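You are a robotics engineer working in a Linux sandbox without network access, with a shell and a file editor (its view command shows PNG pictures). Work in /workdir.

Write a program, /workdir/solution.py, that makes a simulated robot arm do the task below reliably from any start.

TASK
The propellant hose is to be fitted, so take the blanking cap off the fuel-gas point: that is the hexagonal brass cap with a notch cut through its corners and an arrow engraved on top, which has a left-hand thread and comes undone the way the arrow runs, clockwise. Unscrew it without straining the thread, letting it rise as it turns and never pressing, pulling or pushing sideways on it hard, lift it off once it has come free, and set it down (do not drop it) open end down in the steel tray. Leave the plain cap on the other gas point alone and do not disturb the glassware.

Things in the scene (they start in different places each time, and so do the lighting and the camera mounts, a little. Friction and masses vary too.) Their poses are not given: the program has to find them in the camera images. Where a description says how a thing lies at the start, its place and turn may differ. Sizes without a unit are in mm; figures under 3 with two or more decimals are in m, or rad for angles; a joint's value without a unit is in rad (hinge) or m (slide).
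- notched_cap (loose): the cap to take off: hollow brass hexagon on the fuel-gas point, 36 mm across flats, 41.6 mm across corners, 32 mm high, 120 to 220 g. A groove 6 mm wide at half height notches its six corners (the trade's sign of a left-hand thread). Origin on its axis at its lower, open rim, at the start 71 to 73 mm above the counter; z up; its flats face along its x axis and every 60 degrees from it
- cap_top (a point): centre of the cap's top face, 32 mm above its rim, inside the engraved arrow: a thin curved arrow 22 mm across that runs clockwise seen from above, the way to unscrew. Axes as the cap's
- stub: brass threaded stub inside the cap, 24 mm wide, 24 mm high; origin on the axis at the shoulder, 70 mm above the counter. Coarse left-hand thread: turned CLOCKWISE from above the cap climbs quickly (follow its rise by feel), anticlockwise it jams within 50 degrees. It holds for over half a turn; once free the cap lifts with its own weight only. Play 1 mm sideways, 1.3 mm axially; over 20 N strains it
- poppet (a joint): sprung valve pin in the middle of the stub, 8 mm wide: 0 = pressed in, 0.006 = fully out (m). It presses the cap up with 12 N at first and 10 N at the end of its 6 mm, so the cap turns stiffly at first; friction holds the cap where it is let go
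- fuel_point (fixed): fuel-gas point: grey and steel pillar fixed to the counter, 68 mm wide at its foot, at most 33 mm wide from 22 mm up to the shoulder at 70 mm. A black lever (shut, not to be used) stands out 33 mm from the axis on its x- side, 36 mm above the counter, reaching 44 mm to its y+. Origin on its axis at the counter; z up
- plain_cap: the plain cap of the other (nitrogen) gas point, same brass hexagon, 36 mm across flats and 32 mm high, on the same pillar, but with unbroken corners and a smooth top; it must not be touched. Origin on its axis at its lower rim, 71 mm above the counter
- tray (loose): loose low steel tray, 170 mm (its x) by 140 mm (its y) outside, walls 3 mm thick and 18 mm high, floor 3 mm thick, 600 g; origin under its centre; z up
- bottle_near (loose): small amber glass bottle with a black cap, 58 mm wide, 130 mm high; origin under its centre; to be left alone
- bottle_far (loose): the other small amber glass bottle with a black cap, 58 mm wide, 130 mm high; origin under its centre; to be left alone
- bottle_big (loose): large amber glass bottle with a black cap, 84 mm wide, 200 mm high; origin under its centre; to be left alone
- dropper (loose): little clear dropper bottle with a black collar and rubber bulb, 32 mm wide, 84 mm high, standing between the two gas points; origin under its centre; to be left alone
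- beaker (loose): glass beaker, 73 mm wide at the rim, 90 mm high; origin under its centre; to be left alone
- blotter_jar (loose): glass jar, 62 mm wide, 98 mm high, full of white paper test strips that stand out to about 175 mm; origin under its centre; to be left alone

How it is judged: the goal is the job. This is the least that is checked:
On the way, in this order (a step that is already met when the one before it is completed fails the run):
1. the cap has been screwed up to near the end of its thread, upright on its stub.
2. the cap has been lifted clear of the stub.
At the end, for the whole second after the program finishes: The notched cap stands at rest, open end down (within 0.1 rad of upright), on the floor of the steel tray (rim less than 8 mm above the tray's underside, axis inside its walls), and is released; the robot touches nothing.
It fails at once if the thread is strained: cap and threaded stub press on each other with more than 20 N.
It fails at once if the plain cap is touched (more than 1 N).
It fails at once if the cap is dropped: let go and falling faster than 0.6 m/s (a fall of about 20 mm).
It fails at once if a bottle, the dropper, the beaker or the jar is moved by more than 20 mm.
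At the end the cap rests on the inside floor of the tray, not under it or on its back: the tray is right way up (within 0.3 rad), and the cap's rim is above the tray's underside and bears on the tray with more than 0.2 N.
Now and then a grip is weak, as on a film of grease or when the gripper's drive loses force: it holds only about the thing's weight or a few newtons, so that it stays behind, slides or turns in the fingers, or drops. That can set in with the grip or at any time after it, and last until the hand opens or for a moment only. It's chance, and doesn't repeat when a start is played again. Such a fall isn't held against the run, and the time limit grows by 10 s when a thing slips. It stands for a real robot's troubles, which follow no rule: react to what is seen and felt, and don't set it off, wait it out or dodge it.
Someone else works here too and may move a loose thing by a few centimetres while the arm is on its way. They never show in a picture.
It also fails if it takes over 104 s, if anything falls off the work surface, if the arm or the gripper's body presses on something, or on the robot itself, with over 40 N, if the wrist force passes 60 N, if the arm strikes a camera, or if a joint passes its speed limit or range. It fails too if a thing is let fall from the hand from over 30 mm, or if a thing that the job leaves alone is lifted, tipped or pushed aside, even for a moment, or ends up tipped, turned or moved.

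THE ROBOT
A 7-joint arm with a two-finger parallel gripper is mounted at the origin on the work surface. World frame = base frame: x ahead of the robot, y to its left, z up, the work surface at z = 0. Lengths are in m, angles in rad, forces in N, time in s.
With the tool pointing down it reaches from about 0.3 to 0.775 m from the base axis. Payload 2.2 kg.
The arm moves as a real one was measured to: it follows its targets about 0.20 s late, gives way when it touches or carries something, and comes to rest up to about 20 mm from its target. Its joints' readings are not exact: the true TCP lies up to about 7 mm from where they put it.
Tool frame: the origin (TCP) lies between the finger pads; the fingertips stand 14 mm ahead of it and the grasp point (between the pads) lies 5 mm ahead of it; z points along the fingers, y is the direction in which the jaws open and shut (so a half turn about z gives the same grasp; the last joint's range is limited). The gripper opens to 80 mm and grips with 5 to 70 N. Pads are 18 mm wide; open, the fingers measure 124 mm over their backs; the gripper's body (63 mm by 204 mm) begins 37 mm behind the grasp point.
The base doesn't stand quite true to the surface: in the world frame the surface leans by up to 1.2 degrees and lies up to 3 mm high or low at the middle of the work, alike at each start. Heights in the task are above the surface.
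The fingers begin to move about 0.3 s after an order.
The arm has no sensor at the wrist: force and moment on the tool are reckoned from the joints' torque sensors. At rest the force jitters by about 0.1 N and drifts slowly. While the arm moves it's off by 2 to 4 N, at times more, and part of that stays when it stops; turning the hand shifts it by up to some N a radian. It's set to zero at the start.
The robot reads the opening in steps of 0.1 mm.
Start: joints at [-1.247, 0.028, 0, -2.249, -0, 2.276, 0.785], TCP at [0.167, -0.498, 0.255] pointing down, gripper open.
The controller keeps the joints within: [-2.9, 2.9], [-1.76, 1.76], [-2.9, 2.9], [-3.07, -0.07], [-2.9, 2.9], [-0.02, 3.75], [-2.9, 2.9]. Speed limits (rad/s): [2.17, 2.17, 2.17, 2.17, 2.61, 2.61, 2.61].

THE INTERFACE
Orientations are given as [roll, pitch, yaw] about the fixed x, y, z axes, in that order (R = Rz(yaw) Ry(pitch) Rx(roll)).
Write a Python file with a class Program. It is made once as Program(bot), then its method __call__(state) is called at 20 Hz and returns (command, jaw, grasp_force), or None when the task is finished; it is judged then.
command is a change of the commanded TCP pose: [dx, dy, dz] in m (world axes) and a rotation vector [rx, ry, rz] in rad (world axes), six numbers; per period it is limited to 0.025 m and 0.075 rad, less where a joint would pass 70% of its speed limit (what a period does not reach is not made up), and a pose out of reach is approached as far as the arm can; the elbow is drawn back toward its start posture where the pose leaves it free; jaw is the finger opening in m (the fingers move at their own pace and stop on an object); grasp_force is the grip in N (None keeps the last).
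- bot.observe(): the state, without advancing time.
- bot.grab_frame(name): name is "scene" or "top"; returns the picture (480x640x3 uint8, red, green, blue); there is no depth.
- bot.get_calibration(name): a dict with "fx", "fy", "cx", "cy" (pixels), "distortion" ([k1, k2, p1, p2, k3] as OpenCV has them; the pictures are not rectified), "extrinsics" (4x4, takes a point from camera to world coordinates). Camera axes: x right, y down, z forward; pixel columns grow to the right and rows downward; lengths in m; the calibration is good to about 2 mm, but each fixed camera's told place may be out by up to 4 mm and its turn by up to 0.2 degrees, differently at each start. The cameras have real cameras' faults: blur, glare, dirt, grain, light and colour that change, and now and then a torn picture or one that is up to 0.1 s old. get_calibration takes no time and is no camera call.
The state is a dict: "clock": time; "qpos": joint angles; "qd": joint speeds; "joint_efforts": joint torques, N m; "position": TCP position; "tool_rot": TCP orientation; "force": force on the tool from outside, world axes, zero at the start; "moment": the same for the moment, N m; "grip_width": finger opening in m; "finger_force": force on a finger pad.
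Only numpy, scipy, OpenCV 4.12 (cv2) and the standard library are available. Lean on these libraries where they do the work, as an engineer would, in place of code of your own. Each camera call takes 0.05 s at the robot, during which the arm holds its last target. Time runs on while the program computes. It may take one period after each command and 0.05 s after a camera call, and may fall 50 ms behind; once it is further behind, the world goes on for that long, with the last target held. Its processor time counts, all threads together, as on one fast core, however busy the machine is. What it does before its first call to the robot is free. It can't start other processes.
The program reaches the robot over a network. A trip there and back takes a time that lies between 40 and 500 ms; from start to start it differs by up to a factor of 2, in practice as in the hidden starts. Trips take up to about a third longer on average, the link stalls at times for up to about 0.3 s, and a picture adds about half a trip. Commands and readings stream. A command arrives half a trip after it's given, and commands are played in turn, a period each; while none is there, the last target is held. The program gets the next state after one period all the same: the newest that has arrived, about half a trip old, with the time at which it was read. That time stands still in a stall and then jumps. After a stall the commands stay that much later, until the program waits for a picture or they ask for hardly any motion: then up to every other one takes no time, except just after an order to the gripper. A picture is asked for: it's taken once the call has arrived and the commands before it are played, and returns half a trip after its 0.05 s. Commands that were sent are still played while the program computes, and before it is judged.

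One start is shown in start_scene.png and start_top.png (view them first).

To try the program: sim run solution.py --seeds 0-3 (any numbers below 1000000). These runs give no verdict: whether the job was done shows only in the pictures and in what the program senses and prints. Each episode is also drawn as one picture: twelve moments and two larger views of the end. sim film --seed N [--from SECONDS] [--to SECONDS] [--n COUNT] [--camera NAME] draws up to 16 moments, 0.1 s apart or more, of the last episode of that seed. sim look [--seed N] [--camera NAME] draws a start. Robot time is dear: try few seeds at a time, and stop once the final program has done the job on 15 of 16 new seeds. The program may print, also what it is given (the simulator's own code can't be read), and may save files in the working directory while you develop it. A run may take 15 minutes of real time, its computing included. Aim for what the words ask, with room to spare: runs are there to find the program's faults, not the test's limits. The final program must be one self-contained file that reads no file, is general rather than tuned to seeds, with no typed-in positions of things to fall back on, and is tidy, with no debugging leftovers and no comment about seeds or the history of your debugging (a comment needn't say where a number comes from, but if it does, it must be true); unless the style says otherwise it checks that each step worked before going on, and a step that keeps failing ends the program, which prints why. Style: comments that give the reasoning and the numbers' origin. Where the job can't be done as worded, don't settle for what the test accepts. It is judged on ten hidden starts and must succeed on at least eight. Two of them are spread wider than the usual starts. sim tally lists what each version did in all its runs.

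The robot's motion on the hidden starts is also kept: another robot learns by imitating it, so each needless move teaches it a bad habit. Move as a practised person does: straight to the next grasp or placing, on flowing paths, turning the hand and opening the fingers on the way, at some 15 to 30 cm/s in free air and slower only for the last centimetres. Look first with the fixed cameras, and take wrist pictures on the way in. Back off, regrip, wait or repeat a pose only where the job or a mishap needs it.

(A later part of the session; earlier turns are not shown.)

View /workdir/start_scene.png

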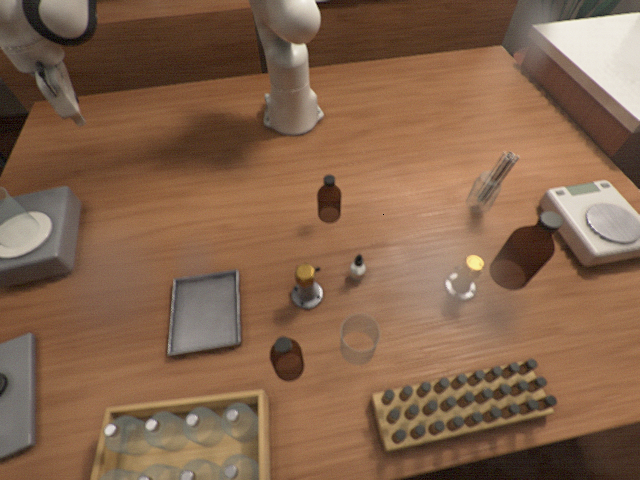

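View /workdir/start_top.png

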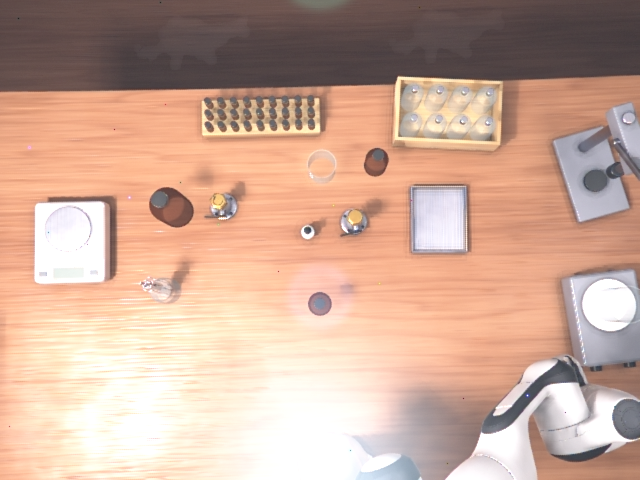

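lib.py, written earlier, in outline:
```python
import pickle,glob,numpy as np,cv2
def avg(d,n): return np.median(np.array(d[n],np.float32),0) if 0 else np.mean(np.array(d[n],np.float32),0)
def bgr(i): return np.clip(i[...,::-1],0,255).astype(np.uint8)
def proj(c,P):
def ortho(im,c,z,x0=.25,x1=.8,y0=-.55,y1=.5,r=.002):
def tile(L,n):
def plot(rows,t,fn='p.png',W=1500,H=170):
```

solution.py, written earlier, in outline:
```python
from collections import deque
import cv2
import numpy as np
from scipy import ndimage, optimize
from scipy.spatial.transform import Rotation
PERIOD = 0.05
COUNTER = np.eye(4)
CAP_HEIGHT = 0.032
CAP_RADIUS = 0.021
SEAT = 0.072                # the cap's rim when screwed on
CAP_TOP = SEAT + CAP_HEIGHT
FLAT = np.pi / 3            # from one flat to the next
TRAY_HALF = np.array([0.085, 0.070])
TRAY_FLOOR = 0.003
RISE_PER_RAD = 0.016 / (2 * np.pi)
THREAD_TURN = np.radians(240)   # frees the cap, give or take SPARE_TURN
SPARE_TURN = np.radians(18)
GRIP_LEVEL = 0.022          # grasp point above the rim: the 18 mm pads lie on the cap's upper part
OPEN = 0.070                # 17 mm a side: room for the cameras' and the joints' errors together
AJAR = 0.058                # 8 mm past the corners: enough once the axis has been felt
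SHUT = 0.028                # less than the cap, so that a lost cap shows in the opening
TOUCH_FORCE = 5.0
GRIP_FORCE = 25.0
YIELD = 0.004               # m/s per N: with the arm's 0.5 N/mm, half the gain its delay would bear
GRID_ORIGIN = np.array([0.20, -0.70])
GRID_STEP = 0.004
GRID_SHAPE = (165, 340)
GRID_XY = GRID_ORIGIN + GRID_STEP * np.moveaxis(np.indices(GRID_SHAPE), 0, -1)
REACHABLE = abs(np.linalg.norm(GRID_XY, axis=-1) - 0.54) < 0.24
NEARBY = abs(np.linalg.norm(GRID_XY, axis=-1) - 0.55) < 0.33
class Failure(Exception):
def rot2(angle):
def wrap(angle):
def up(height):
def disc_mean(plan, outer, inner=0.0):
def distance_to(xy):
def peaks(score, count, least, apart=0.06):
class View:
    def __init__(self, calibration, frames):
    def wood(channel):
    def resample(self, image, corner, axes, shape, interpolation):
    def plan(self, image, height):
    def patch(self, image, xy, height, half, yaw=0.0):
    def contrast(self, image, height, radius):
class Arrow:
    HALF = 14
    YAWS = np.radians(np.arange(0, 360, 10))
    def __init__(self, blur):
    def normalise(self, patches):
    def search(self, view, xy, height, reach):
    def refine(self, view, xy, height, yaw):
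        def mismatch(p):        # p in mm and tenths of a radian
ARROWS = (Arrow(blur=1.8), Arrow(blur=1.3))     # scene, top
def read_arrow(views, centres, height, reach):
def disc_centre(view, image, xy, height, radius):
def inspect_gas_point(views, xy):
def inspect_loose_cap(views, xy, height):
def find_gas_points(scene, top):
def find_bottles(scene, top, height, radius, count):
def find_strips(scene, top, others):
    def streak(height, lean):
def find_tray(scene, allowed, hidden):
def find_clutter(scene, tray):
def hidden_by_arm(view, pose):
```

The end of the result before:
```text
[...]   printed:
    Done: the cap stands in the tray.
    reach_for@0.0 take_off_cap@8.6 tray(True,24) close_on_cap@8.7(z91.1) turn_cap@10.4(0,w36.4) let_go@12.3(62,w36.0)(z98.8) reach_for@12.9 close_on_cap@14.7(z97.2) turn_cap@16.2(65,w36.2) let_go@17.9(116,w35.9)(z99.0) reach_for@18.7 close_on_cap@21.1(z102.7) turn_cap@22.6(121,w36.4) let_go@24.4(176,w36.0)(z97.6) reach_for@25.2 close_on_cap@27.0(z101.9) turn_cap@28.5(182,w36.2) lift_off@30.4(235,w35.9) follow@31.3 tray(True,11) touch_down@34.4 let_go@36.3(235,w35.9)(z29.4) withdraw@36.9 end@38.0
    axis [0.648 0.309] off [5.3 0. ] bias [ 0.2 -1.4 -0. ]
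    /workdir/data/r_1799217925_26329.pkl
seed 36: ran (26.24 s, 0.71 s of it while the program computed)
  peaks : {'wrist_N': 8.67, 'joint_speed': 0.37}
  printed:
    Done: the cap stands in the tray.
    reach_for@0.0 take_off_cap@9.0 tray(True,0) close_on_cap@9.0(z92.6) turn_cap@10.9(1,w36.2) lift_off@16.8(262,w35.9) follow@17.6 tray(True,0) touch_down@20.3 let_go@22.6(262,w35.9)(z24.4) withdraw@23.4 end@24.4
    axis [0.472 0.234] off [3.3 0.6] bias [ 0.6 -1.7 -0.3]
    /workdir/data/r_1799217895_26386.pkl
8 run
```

```bash
cd /workdir; cat > audit.py <<'E'
from lib import *
import sys, solution as S
from scipy.ndimage import uniform_filter1d as uf
L=[]
for f in sorted(glob.glob('data/r_*'))[-int(sys.argv[1]):]:
    d=pickle.load(open(f,'rb')); log=d['log'][1:]
    if len(log)<50: continue
    G=lambda k:np.array([l[k] for l in log]); ph=G('ph'); P=G('pose'); F=G('F'); t=G('clock'); Ff=uf(F,3,axis=0); q=G('qpos')
    ax=d['info']['axis']; on=(np.linalg.norm(P[:,:2]-ax,axis=1)<.03)&(P[:,2]<.13)&(np.arange(len(t))>=np.argmax(ph=='close_on_cap'))
    pop=on&(P[:,2]<.0995)
    side=np.linalg.norm(Ff[:,:2],axis=1); load=np.where(pop,abs(10-Ff[:,2]),abs(Ff[:,2]+1.7))+side
    tr=(ph=='touch_down')|((ph=='let_go')&(P[:,2]<.06)); i=np.where(tr)[0]
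    gap=S.clearance(P,d['info']['obstacles'])
    ia=np.argmax(ph=='close_on_cap'); sp=np.linalg.norm(np.diff(P[:,:3],axis=0),axis=1)/.05; m=(P[1:ia,2]<.14)&(P[1:ia,2]>.102)
    print(f[-20:-4],'thread side %.1f Fz %.1f..%.1f load %.1f raw %.1f| tray F %.1f z %.1f at %s| gap %.0f | q7 %.2f %.2f q3 %.2f | vmin %.3f'%(side[on].max(),Ff[on,2].min(),Ff[on,2].max(),load[on].max(),np.linalg.norm(F[on],axis=1).max(),np.linalg.norm(F[tr],axis=1).max() if len(i) else 0,P[i[-1],2]*1e3 if len(i) else 0,P[-1,:2].round(2),gap.min()*1e3,q[:,6].min(),q[:,6].max(),abs(q[:,2]).max(),uf(sp,3)[:ia-1][m].min()),'err@top',((P[np.argmax(P[:,2]<.115),:2]-ax)*1e3).round())
    sc=[p[3] for p in d['pics'] if p[0]=='scene']; a=np.mean(sc[:4],0); b=sc[-1].astype(float); b*=np.median(a,(0,1))/np.median(b,(0,1))
    L.append(np.hstack([bgr(b),bgr(128+2*cv2.GaussianBlur(a-b,(0,0),.7))])[120:400].reshape(280,2,640,3)[:,:,40:600].reshape(280,-1,3))
cv2.imwrite('m.png',cv2.resize(tile(L,2),None,fx=.85,fy=.85,interpolation=cv2.INTER_AREA))
E
python3 audit.py 8
```

View /workdir/m.png

```text
1799217804_23666 thread side 5.7 Fz -4.0..7.7 load 18.6 raw 8.5| tray F 16.2 z 23.0 at [ 0.56 -0.21]| gap 25 | q7 -1.90 2.82 q3 0.46 | vmin 0.037 err@top [ 3. -1.]
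1799217822_23664 thread side 4.1 Fz -11.0..6.8 load 14.1 raw 11.6| tray F 8.3 z 26.3 at [ 0.51 -0.42]| gap 13 | q7 -0.75 1.19 q3 0.35 | vmin 0.042 err@top [ 2. -1.]
1799217832_23663 thread side 6.1 Fz -6.1..6.6 load 13.7 raw 8.9| tray F 21.9 z 30.8 at [ 0.65 -0.24]| gap 2 | q7 0.79 1.91 q3 0.59 | vmin -0.000 err@top [ 3. -2.]
1799217832_23667 thread side 8.3 Fz -5.7..4.9 load 18.9 raw 10.6| tray F 17.6 z 26.5 at [ 0.58 -0.23]| gap 15 | q7 -2.34 0.79 q3 0.35 | vmin 0.050 err@top [ 1. -4.]
1799217862_25469 thread side 5.8 Fz -4.8..7.6 load 14.2 raw 8.8| tray F 14.7 z 29.4 at [ 0.42 -0.38]| gap 53 | q7 -1.68 2.75 q3 0.39 | vmin 0.052 err@top [ 1. -2.]
1799217895_26386 thread side 7.2 Fz -4.6..8.6 load 21.9 raw 9.8| tray F 9.6 z 22.8 at [ 0.67 -0.26]| gap 19 | q7 -2.25 2.43 q3 0.36 | vmin 0.017 err@top [5. 2.]
1799217903_26011 thread side 3.8 Fz -3.2..4.1 load 13.7 raw 5.6| tray F 17.1 z 29.1 at [ 0.43 -0.3 ]| gap 8 | q7 -0.81 0.79 q3 0.40 | vmin 0.032 err@top [ 2. -2.]
1799217925_26329 thread side 10.3 Fz -7.5..5.8 load 25.8 raw 12.0| tray F 7.3 z 29.3 at [ 0.52 -0.35]| gap 9 | q7 -0.70 0.79 q3 0.43 | vmin 0.018 err@top [ 3. -8.]
```

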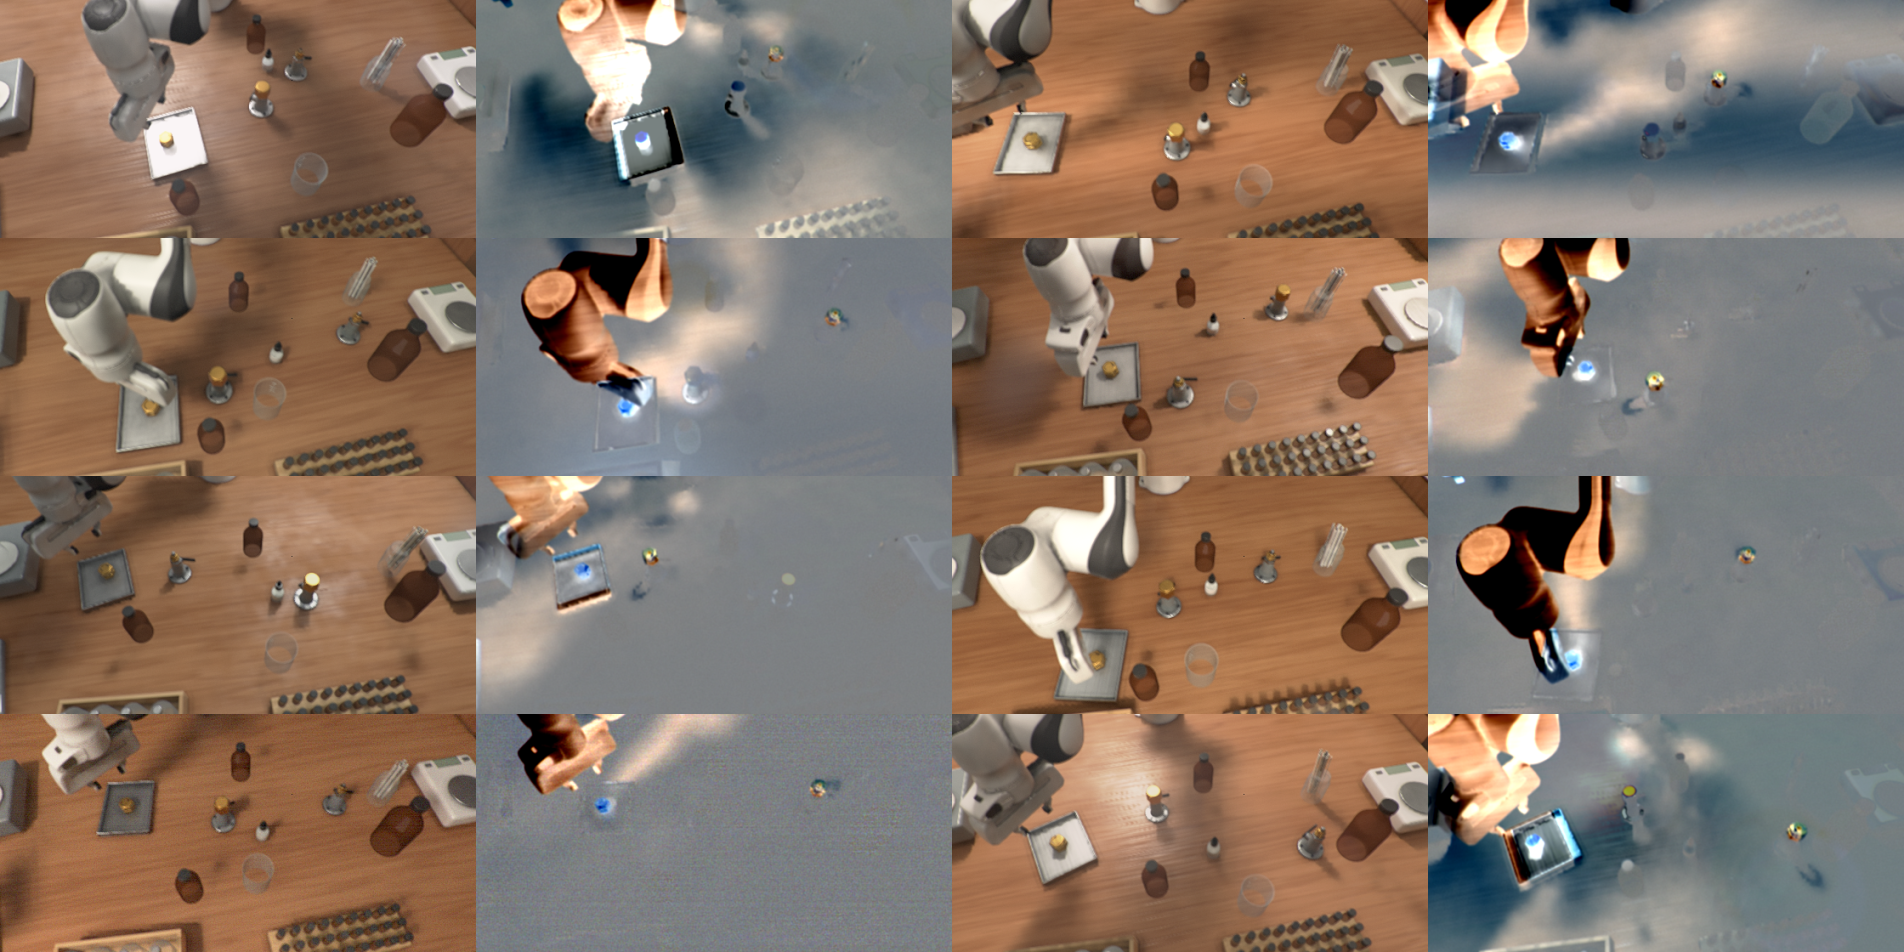

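```bash
cd /workdir; cat > a8.py <<'E'
from lib import *
import sys
from scipy.ndimage import uniform_filter1d as uf
ims=[]
for k in sys.argv[1:]:
    d=pickle.load(open(glob.glob('data/r_*%s.pkl'%k)[0],'rb')); log=d['log'][1:]
    G=lambda k:np.array([l[k] for l in log]); ph=G('ph'); t=G('clock'); P=G('pose'); c=G('cmd'); i1=np.argmax(ph=='close_on_cap'); i2=np.argmax(ph=='follow')+10
    g=np.r_[d['info']['axis'],.094]; s=slice(i1-10,i2)
    M=G('moment'); Y=P[:,3]; A=np.c_[np.cos(Y),np.sin(Y),Y*0+1]; fr=np.arange(len(t))<i1; Mb=A@np.linalg.lstsq(A[fr],M[fr],rcond=None)[0]; Mc=M-Mb
    plot([(n,y[s]) for n,y in[('pos '+k,np.clip(P[:,:3]-g,-.02,.025)*1e3),('cmd-pos',np.clip(c-P,-.025,.025)[:,:3]*1e3),('F',uf(G('F'),2,axis=0)),('Fxy from M, turned/30, ff/5',np.c_[-Mc[:,1]/.21,Mc[:,0]/.21,np.degrees(Y[i1]-Y)/30,G('finger_force')/5])]],t[s],'p.png',H=140)
    ims.append(cv2.imread('p.png'))
cv2.imwrite('p.png',np.vstack(ims))
E
python3 a8.py 26329 26386 23667; cp p.png p0.png; python3 a8.py 23664 23666 25469
```

View /workdir/p0.png

View /workdir/p.png

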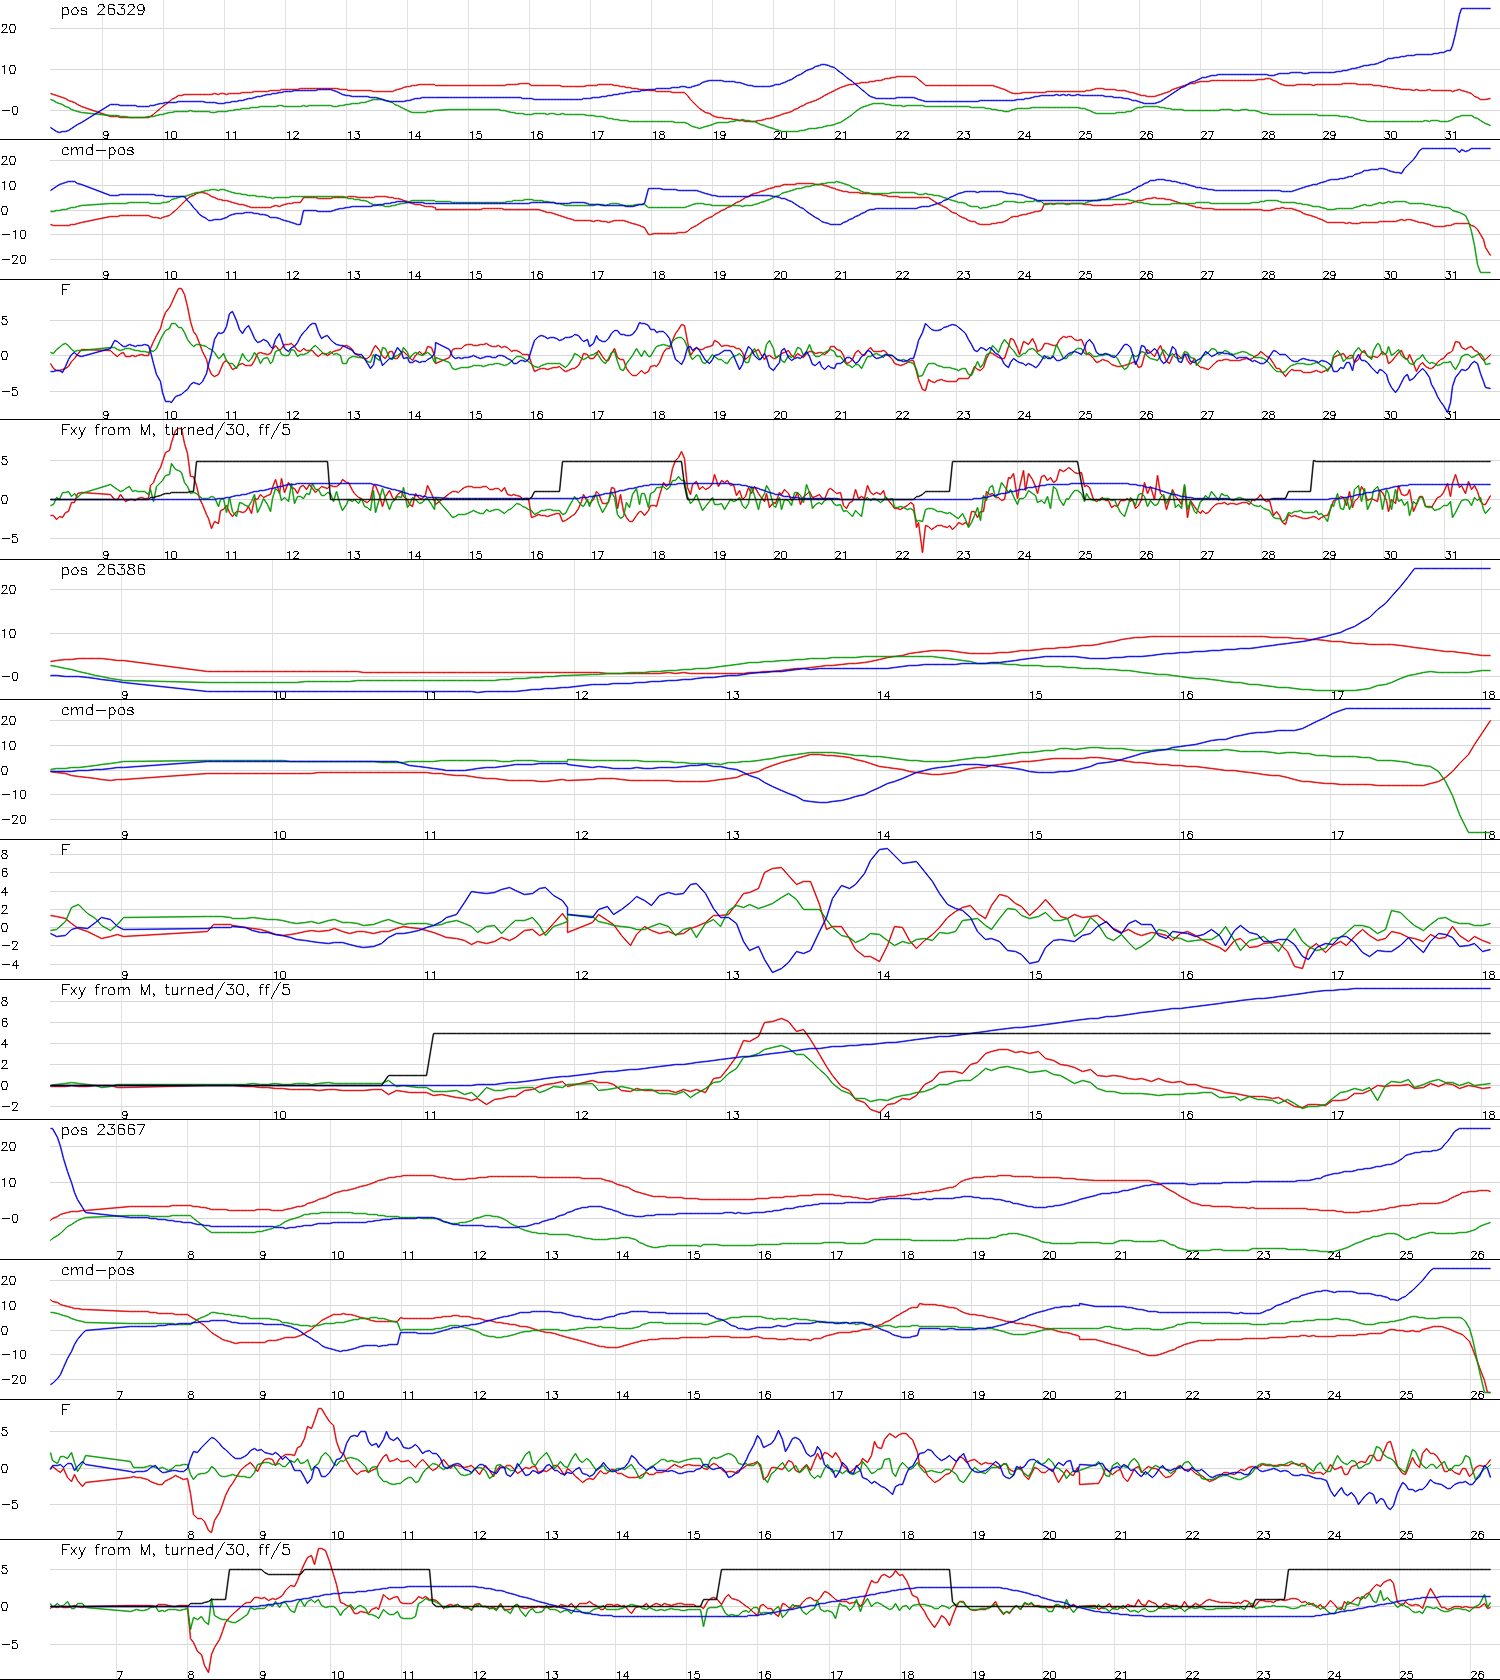

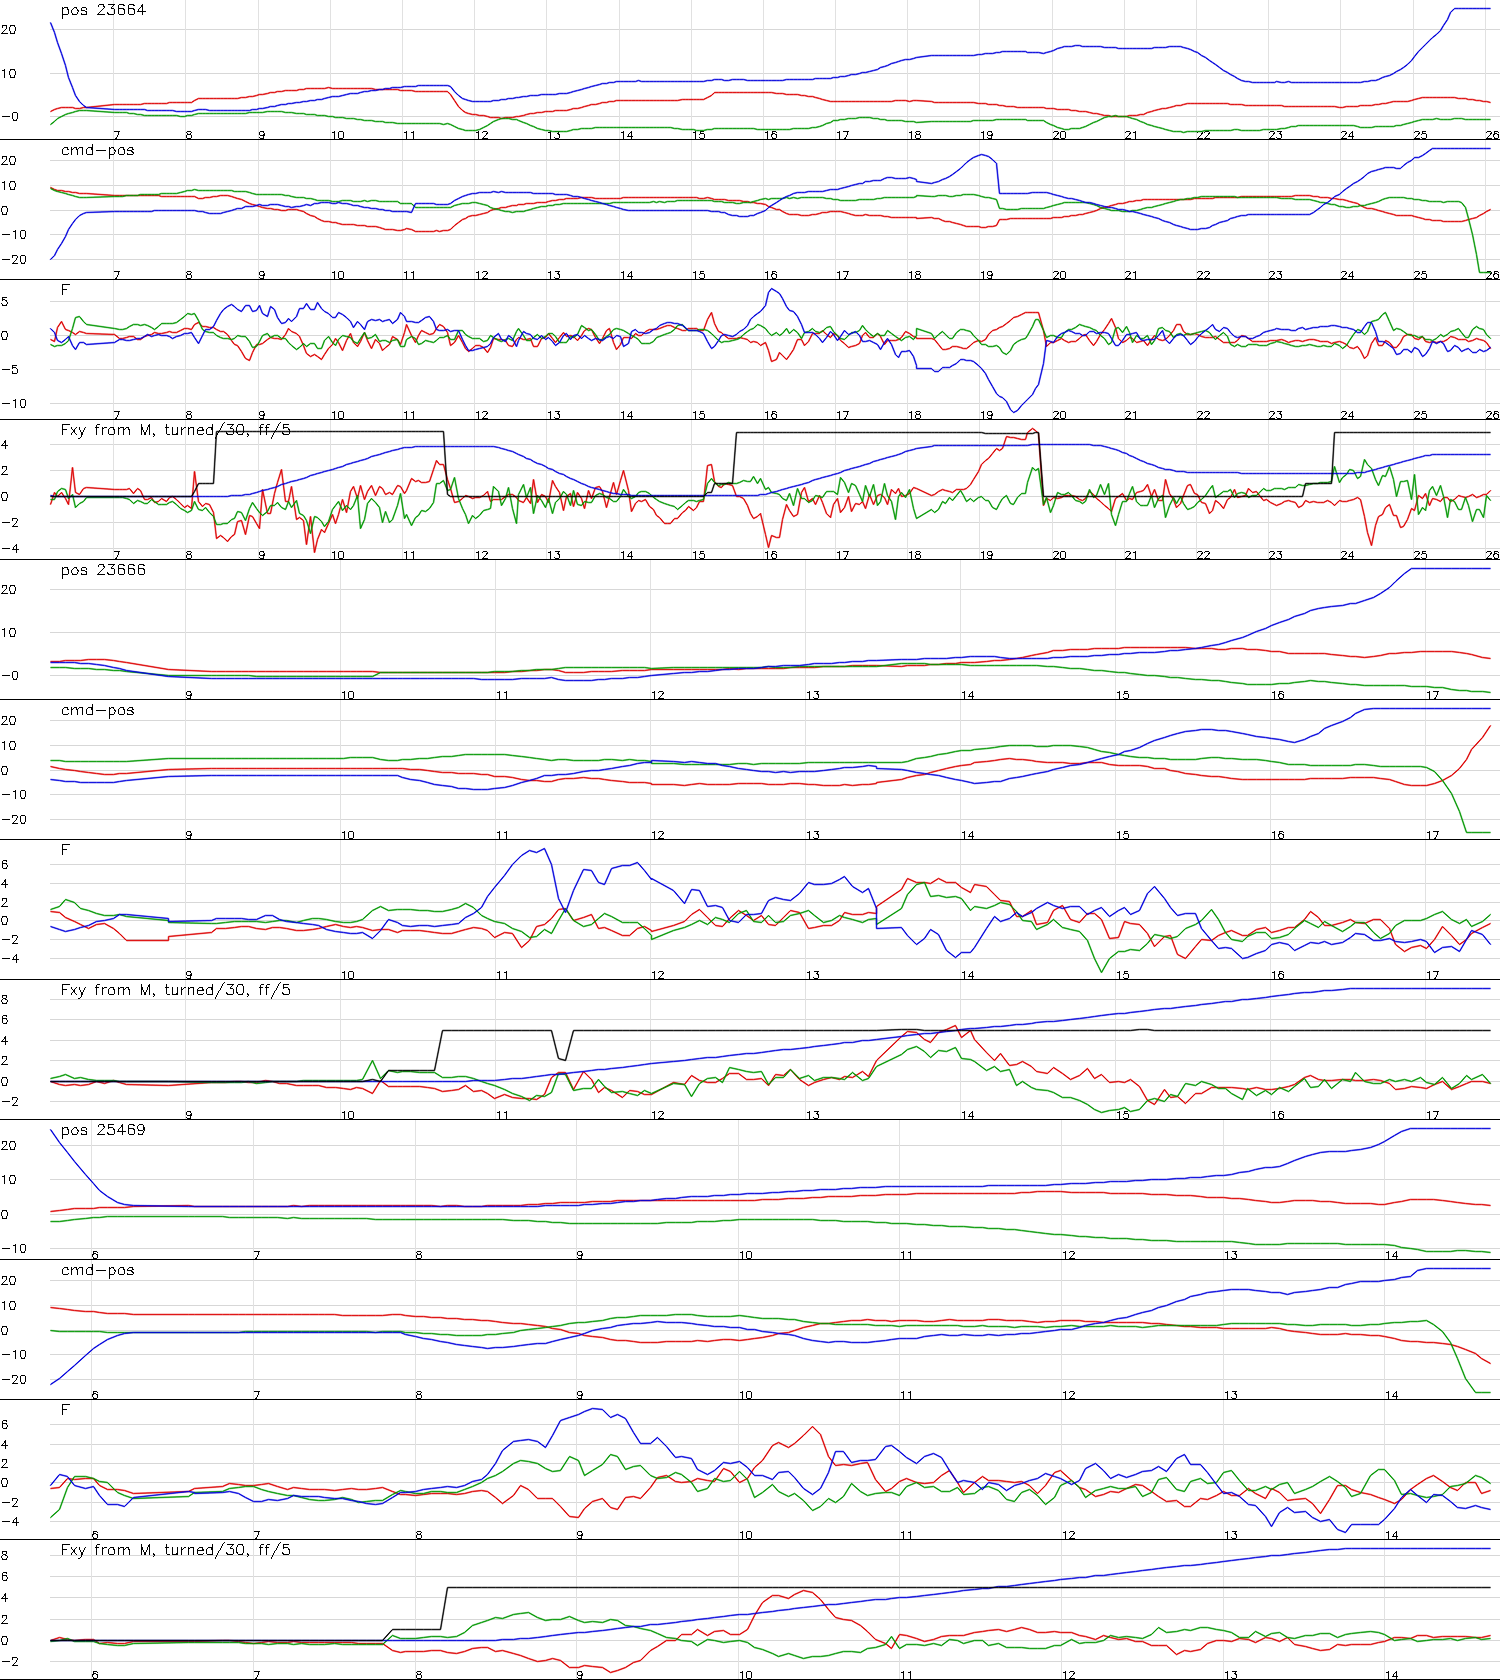

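```bash
cd /workdir; cat > id.py <<'E'
from lib import *
from scipy.spatial.transform import Rotation as Ro
from scipy.ndimage import uniform_filter1d as uf
import solution as S
np.set_printoptions(precision=3,suppress=True,linewidth=160)
X=[];OFF=[]
for f in sorted(glob.glob('data/r_*'))[2:]:
    d=pickle.load(open(f,'rb')); log=d['log']
    if len(log)<50: continue
    G=lambda k:np.array([l[k] for l in log]); ph=G('ph'); P=G('pose'); F=G('F'); t=G('clock'); q=G('qpos'); qd=G('qd'); c=G('cmd'); ct=G('ct'); ti=G('tilt')
    pt=[p[1] for p in d['pics']]; trip=((t[1]-.3)/8-.05)/1.5; n=int(round(trip/.05))+1
    ax=d['info']['axis']; o=d['info']['stub']-ax; r=ax/np.linalg.norm(ax); OFF.append([*ax,o@r*1e3,np.cross([*r,0],[*o,0])[2]*1e3,trip])
    i1=np.argmax(ph=='close_on_cap')
    for k in range(i1+3,len(t)-1):
        if abs(t[k]-t[k-n-1]-.05*(n+1))>.03: continue
        p,J,Ts=fk(q[k]); e=np.r_[c[k-n,:3]-P[k,:3],ct[k-n]+ti[k]-ti[0],c[k-n,3]-P[k,3]]
        X.append(np.r_[np.linalg.pinv(J)@e,J[:3].T@uf(F[k-1:k+2],3,axis=0)[1],qd[k],q[k],e,F[k],len(OFF)])
X=np.array(X); dq,tau,qd=X[:,:7],X[:,7:14],X[:,14:21]
for j in range(7):
    m=(abs(qd[:,j])>.006)&(abs(qd[:,j])<.25)
    if j in(0,2): dq[:,j]=(X[:,0]+X[:,2])
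    A=np.c_[dq[m,j],qd[m,j],np.sign(qd[m,j]),np.ones(m.sum())]
    B=np.c_[-tau[m,j],qd[m,j],np.sign(qd[m,j]),np.ones(m.sum())]
    x=np.linalg.lstsq(B,dq[m,j],rcond=None)[0]; y=np.linalg.lstsq(A,-tau[m,j],rcond=None)[0]
    print(j+1,m.sum(),'K~%.0f..%.0f'%(y[0],1/x[0]),'lag %.3f fric %.4f const %.4f res %.4f'%(*x[1:],np.std(B@x-dq[m,j])))
OFF=np.array(OFF); print(OFF); print(OFF.mean(0),OFF.std(0))
np.save('X.npy',X)
# still arm in contact: force change against target change
E
python3 id.py
```

```text
1 3765 K~6..199 lag 0.034 fric 0.0015 const 0.0011 res 0.0157
2 1682 K~16..157 lag 0.448 fric 0.0153 const -0.0037 res 0.0220
3 4070 K~1..99 lag 0.463 fric -0.0076 const -0.0058 res 0.0505
4 1472 K~-2..-807 lag 0.499 fric 0.0182 const -0.0009 res 0.0228
5 3252 K~-0..-82 lag 0.329 fric 0.0045 const 0.0133 res 0.0167
6 1804 K~1..290 lag 0.318 fric 0.0160 const 0.0002 res 0.0206
7 1894 K~0..701770274517383424 lag 0.470 fric 0.0029 const -0.0054 res 0.0386
[[ 0.55  -0.094  3.455 -3.177  0.151]
 [ 0.576  0.084  1.801 -2.533  0.161]
 [ 0.562  0.285  3.685 -3.003  0.113]
 [ 0.538  0.329  3.488 -2.98   0.115]
 [ 0.405  0.195  2.421  0.439  0.135]
 [ 0.471  0.155  3.956 -2.154  0.122]
 [ 0.538  0.329  2.339 -2.943  0.122]
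 [ 0.659 -0.056  6.205 -6.795  0.117]
 [ 0.443 -0.166  4.501 -1.171  0.097]
 [ 0.472  0.234  3.167 -0.939  0.118]
 [ 0.526  0.291  4.555 -1.138  0.12 ]
 [ 0.647  0.309  4.786 -2.256  0.099]]
[ 0.532  0.158  3.697 -2.387  0.123] [0.073 0.169 1.168 1.691 0.018]
```

```bash
cd /workdir; cat > id2.py <<'E'
from lib import *
np.set_printoptions(precision=3,suppress=True,linewidth=160)
runs=[]
for f in sorted(glob.glob('data/r_*'))[2:]:
    d=pickle.load(open(f,'rb')); log=d['log'][1:]
    if len(log)<50: continue
    G=lambda k:np.array([l[k] for l in log]); R={k:G(k) for k in('ph','pose','force','moment','clock','qpos','qd','cmd','ct','tilt','joint_efforts','F')}
    Js=[];A=[]
    for qi in R['qpos']:
        p,J,Ts=fk(qi); Js.append(J); a=np.zeros((7,28))
        for l in range(7):
            for j in range(l+1):
                z=Ts[j][:3,2]; a[j,4*l]=np.cross(z,Ts[l][:3,3]-Ts[j][:3,3])[2]; a[j,4*l+1:4*l+4]=np.cross(z,Ts[l][:3,:3].T)[:,2]
        A.append(a*9.81)
    R['J']=np.array(Js);R['A']=np.array(A); R['tau']=R['joint_efforts']+np.einsum('nij,ni->nj',R['J'],np.c_[R['force'],R['moment']+np.cross([0,0,.1],R['force'])]); R['t0']=d['log'][0]['tilt']; runs.append(R)
pickle.dump(runs,open('runs.pkl','wb'))
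E
python3 id2.py; cat > id3.py <<'E'
from lib import *
np.set_printoptions(precision=2,suppress=True,linewidth=160)
runs=pickle.load(open('runs.pkl','rb'))
for n in (2,3,4,5,6,7):
    E=[];T=[];A=[];J=[];QD=[]
    for R in runs:
        t=R['clock'];k=np.arange(10,len(t)); v=np.linalg.norm(np.einsum('nij,nj->ni',R['J'],R['qd'])[:,:3],axis=1)
        k=k[(abs(t[k]-t[k-9]-.45)<.03)&np.isin(R['ph'][k],['reach_for'])&(v[k]<.065)&(t[k]>5)]
        E.append(np.c_[R['cmd'][k-n,:3]-R['pose'][k,:3],R['ct'][k-n]+R['tilt'][k]-R['t0'],R['cmd'][k-n,3]-R['pose'][k,3]]);T.append(R['tau'][k]);A.append(R['A'][k]);J.append(R['J'][k]);QD.append(R['qd'][k])
    E,T,A,J,QD=map(np.concatenate,(E,T,A,J,QD)); dq=np.einsum('nij,nj->ni',np.linalg.pinv(J),E); o=[]
    for j in(1,3,5):
        B=np.c_[dq[:,j],QD[:,j],J[:,0,j]*E[:,0]+J[:,1,j]*E[:,1]+J[:,2,j]*E[:,2],np.ones(len(E)),A[:,j]]
        x=np.linalg.lstsq(B,T[:,j],rcond=1e-5)[0]; o.append('j%d K %.0f D %.1f Kx %.0f res %.2f'%(j+1,*x[:3],np.std(B@x-T[:,j])))
    print(n,len(E),' | '.join(o))
E
python3 id3.py
```

```text
2 1185 j2 K 42 D -6.3 Kx 101 res 0.37 | j4 K 24 D -6.0 Kx 148 res 0.25 | j6 K 25 D -2.8 Kx 193 res 0.16
3 1185 j2 K 44 D -7.4 Kx 110 res 0.34 | j4 K 25 D -6.4 Kx 166 res 0.23 | j6 K 25 D -2.7 Kx 196 res 0.15
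4 1185 j2 K 45 D -8.5 Kx 125 res 0.32 | j4 K 25 D -6.5 Kx 187 res 0.20 | j6 K 26 D -2.4 Kx 199 res 0.13
5 1185 j2 K 45 D -9.2 Kx 143 res 0.30 | j4 K 24 D -6.2 Kx 212 res 0.18 | j6 K 26 D -2.0 Kx 200 res 0.12
6 1185 j2 K 45 D -9.0 Kx 163 res 0.29 | j4 K 23 D -5.5 Kx 238 res 0.17 | j6 K 27 D -1.3 Kx 201 res 0.12
7 1185 j2 K 44 D -7.6 Kx 177 res 0.31 | j4 K 22 D -4.6 Kx 259 res 0.16 | j6 K 26 D -0.5 Kx 202 res 0.11
```

```bash
cd /workdir; cat > id4.py <<'E'
from lib import *
np.set_printoptions(precision=2,suppress=True,linewidth=160)
runs=pickle.load(open('runs.pkl','rb'))
# fit K = diag(Kq) + Jf' diag(Kx,Kr) Jf and matching damping on all joints together
for n in (4,5,6,7):
  B=[];Y=[]
  for ri,R in enumerate(runs):
    t=R['clock'];k=np.arange(10,len(t)); v=np.linalg.norm(np.einsum('nij,nj->ni',R['J'],R['qd'])[:,:3],axis=1)
    k=k[(abs(t[k]-t[k-9]-.45)<.03)&np.isin(R['ph'][k],['reach_for'])&(v[k]<.065)&(t[k]>5)]
    for i in k:
        J=R['J'][i]; e=np.r_[R['cmd'][i-n,:3]-R['pose'][i,:3],R['ct'][i-n]+R['tilt'][i]-R['t0'],R['cmd'][i-n,3]-R['pose'][i,3]]; dq=np.linalg.pinv(J)@e; qd=R['qd'][i]
        Jf=J[:3]+np.cross(J[3:].T,[0,0,.1]).T
        for a,j in enumerate((1,3,5)):
            oh=np.eye(3)[a]
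            B.append(np.r_[oh*dq[j],Jf[:,j]@Jf@dq,J[3:,j]@e[3:],oh*qd[j],Jf[:,j]@Jf@qd,J[3:,j]@J[3:]@qd,oh,R['A'][i,j]]);Y.append(R['tau'][i,j])
  B=np.array(B);Y=np.array(Y);x=np.linalg.lstsq(B,Y,rcond=1e-6)[0]; print(n,x[:10],np.std(B@x-Y))
for R in runs:
    i=np.argmax(R['ph']=='turn_cap'); J=R['J'][i]; p=R['pose'][i]; az=np.arctan2(p[1],p[0]); T=np.array([[np.cos(az),np.sin(az),0],[-np.sin(az),np.cos(az),0],[0,0,1]])
    Jf=J[:3]+np.cross(J[3:].T,[0,0,.1]).T
    K=np.diag([40,30,50,25,35,25,10.])+400*Jf.T@Jf+15*J[3:].T@J[3:]; C=J@np.linalg.inv(K)@J.T
    a=T@np.linalg.inv(C[:3,:3])@T.T/1e3; b=T@np.linalg.inv(C)[:3,:3]@T.T/1e3
    print('%.2f'%np.hypot(*p[:2]),'free tilt',a[[0,0,2,1],[0,2,2,1]],'held tilt',b[[0,0,2,1],[0,2,2,1]],'lever',(T@J[:3])[[0,2]][:,[1,3,5]].ravel())
E
python3 id4.py
```

```text
4 [ 36.2   29.38  20.25 160.44  12.46  -8.35  -6.08  -0.36  -2.26  -1.43] 0.24273313691502413
5 [ 36.01  29.11  20.72 193.4   13.03  -7.97  -6.11  -0.01  -5.15  -1.67] 0.2186569196557753
6 [ 35.35  28.71  20.73 223.16  14.08  -7.15  -5.84   0.56  -5.41  -2.18] 0.2061749254276379
7 [ 34.62  28.37  20.41 241.34  15.18  -5.84  -5.16   1.29  -2.15  -2.76] 0.2095916521151117
0.56 free tilt [ 0.58 -0.2   0.62  0.44] held tilt [ 0.95 -0.09  0.67  0.52] lever [-0.23  0.49  0.2  -0.56  0.36  0.09]
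0.59 free tilt [ 0.58 -0.19  0.61  0.43] held tilt [ 0.99 -0.09  0.64  0.52] lever [-0.24  0.48  0.21 -0.58  0.37  0.09]
0.63 free tilt [ 0.6  -0.19  0.58  0.41] held tilt [ 1.14 -0.09  0.6   0.5 ] lever [-0.24  0.46  0.21 -0.63  0.39  0.09]
0.63 free tilt [ 0.6  -0.19  0.58  0.41] held tilt [ 1.14 -0.1   0.6   0.5 ] lever [-0.24  0.46  0.21 -0.63  0.39  0.09]
0.45 free tilt [ 0.56 -0.25  0.76  0.5 ] held tilt [ 0.83 -0.11  0.86  0.57] lever [-0.24  0.53  0.21 -0.45  0.31  0.09]
0.50 free tilt [ 0.57 -0.23  0.69  0.47] held tilt [ 0.87 -0.11  0.78  0.55] lever [-0.23  0.51  0.2  -0.5   0.33  0.09]
0.63 free tilt [ 0.6  -0.19  0.58  0.42] held tilt [ 1.13 -0.09  0.6   0.5 ] lever [-0.24  0.46  0.21 -0.63  0.39  0.09]
0.66 free tilt [ 0.62 -0.18  0.56  0.41] held tilt [ 1.26 -0.09  0.58  0.49] lever [-0.24  0.44  0.21 -0.66  0.4   0.09]
0.48 free tilt [ 0.57 -0.24  0.72  0.48] held tilt [ 0.85 -0.11  0.8   0.56] lever [-0.23  0.52  0.2  -0.47  0.32  0.09]
0.53 free tilt [ 0.56 -0.21  0.66  0.45] held tilt [ 0.9  -0.09  0.7   0.54] lever [-0.24  0.51  0.21 -0.53  0.34  0.09]
0.60 free tilt [ 0.59 -0.19  0.59  0.42] held tilt [ 1.04 -0.09  0.63  0.51] lever [-0.24  0.47  0.2  -0.6   0.38  0.09]
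0.72 free tilt [ 0.69 -0.19  0.54  0.4 ] held tilt [ 1.7  -0.12  0.55  0.49] lever [-0.24  0.4   0.2  -0.72  0.43  0.09]
```

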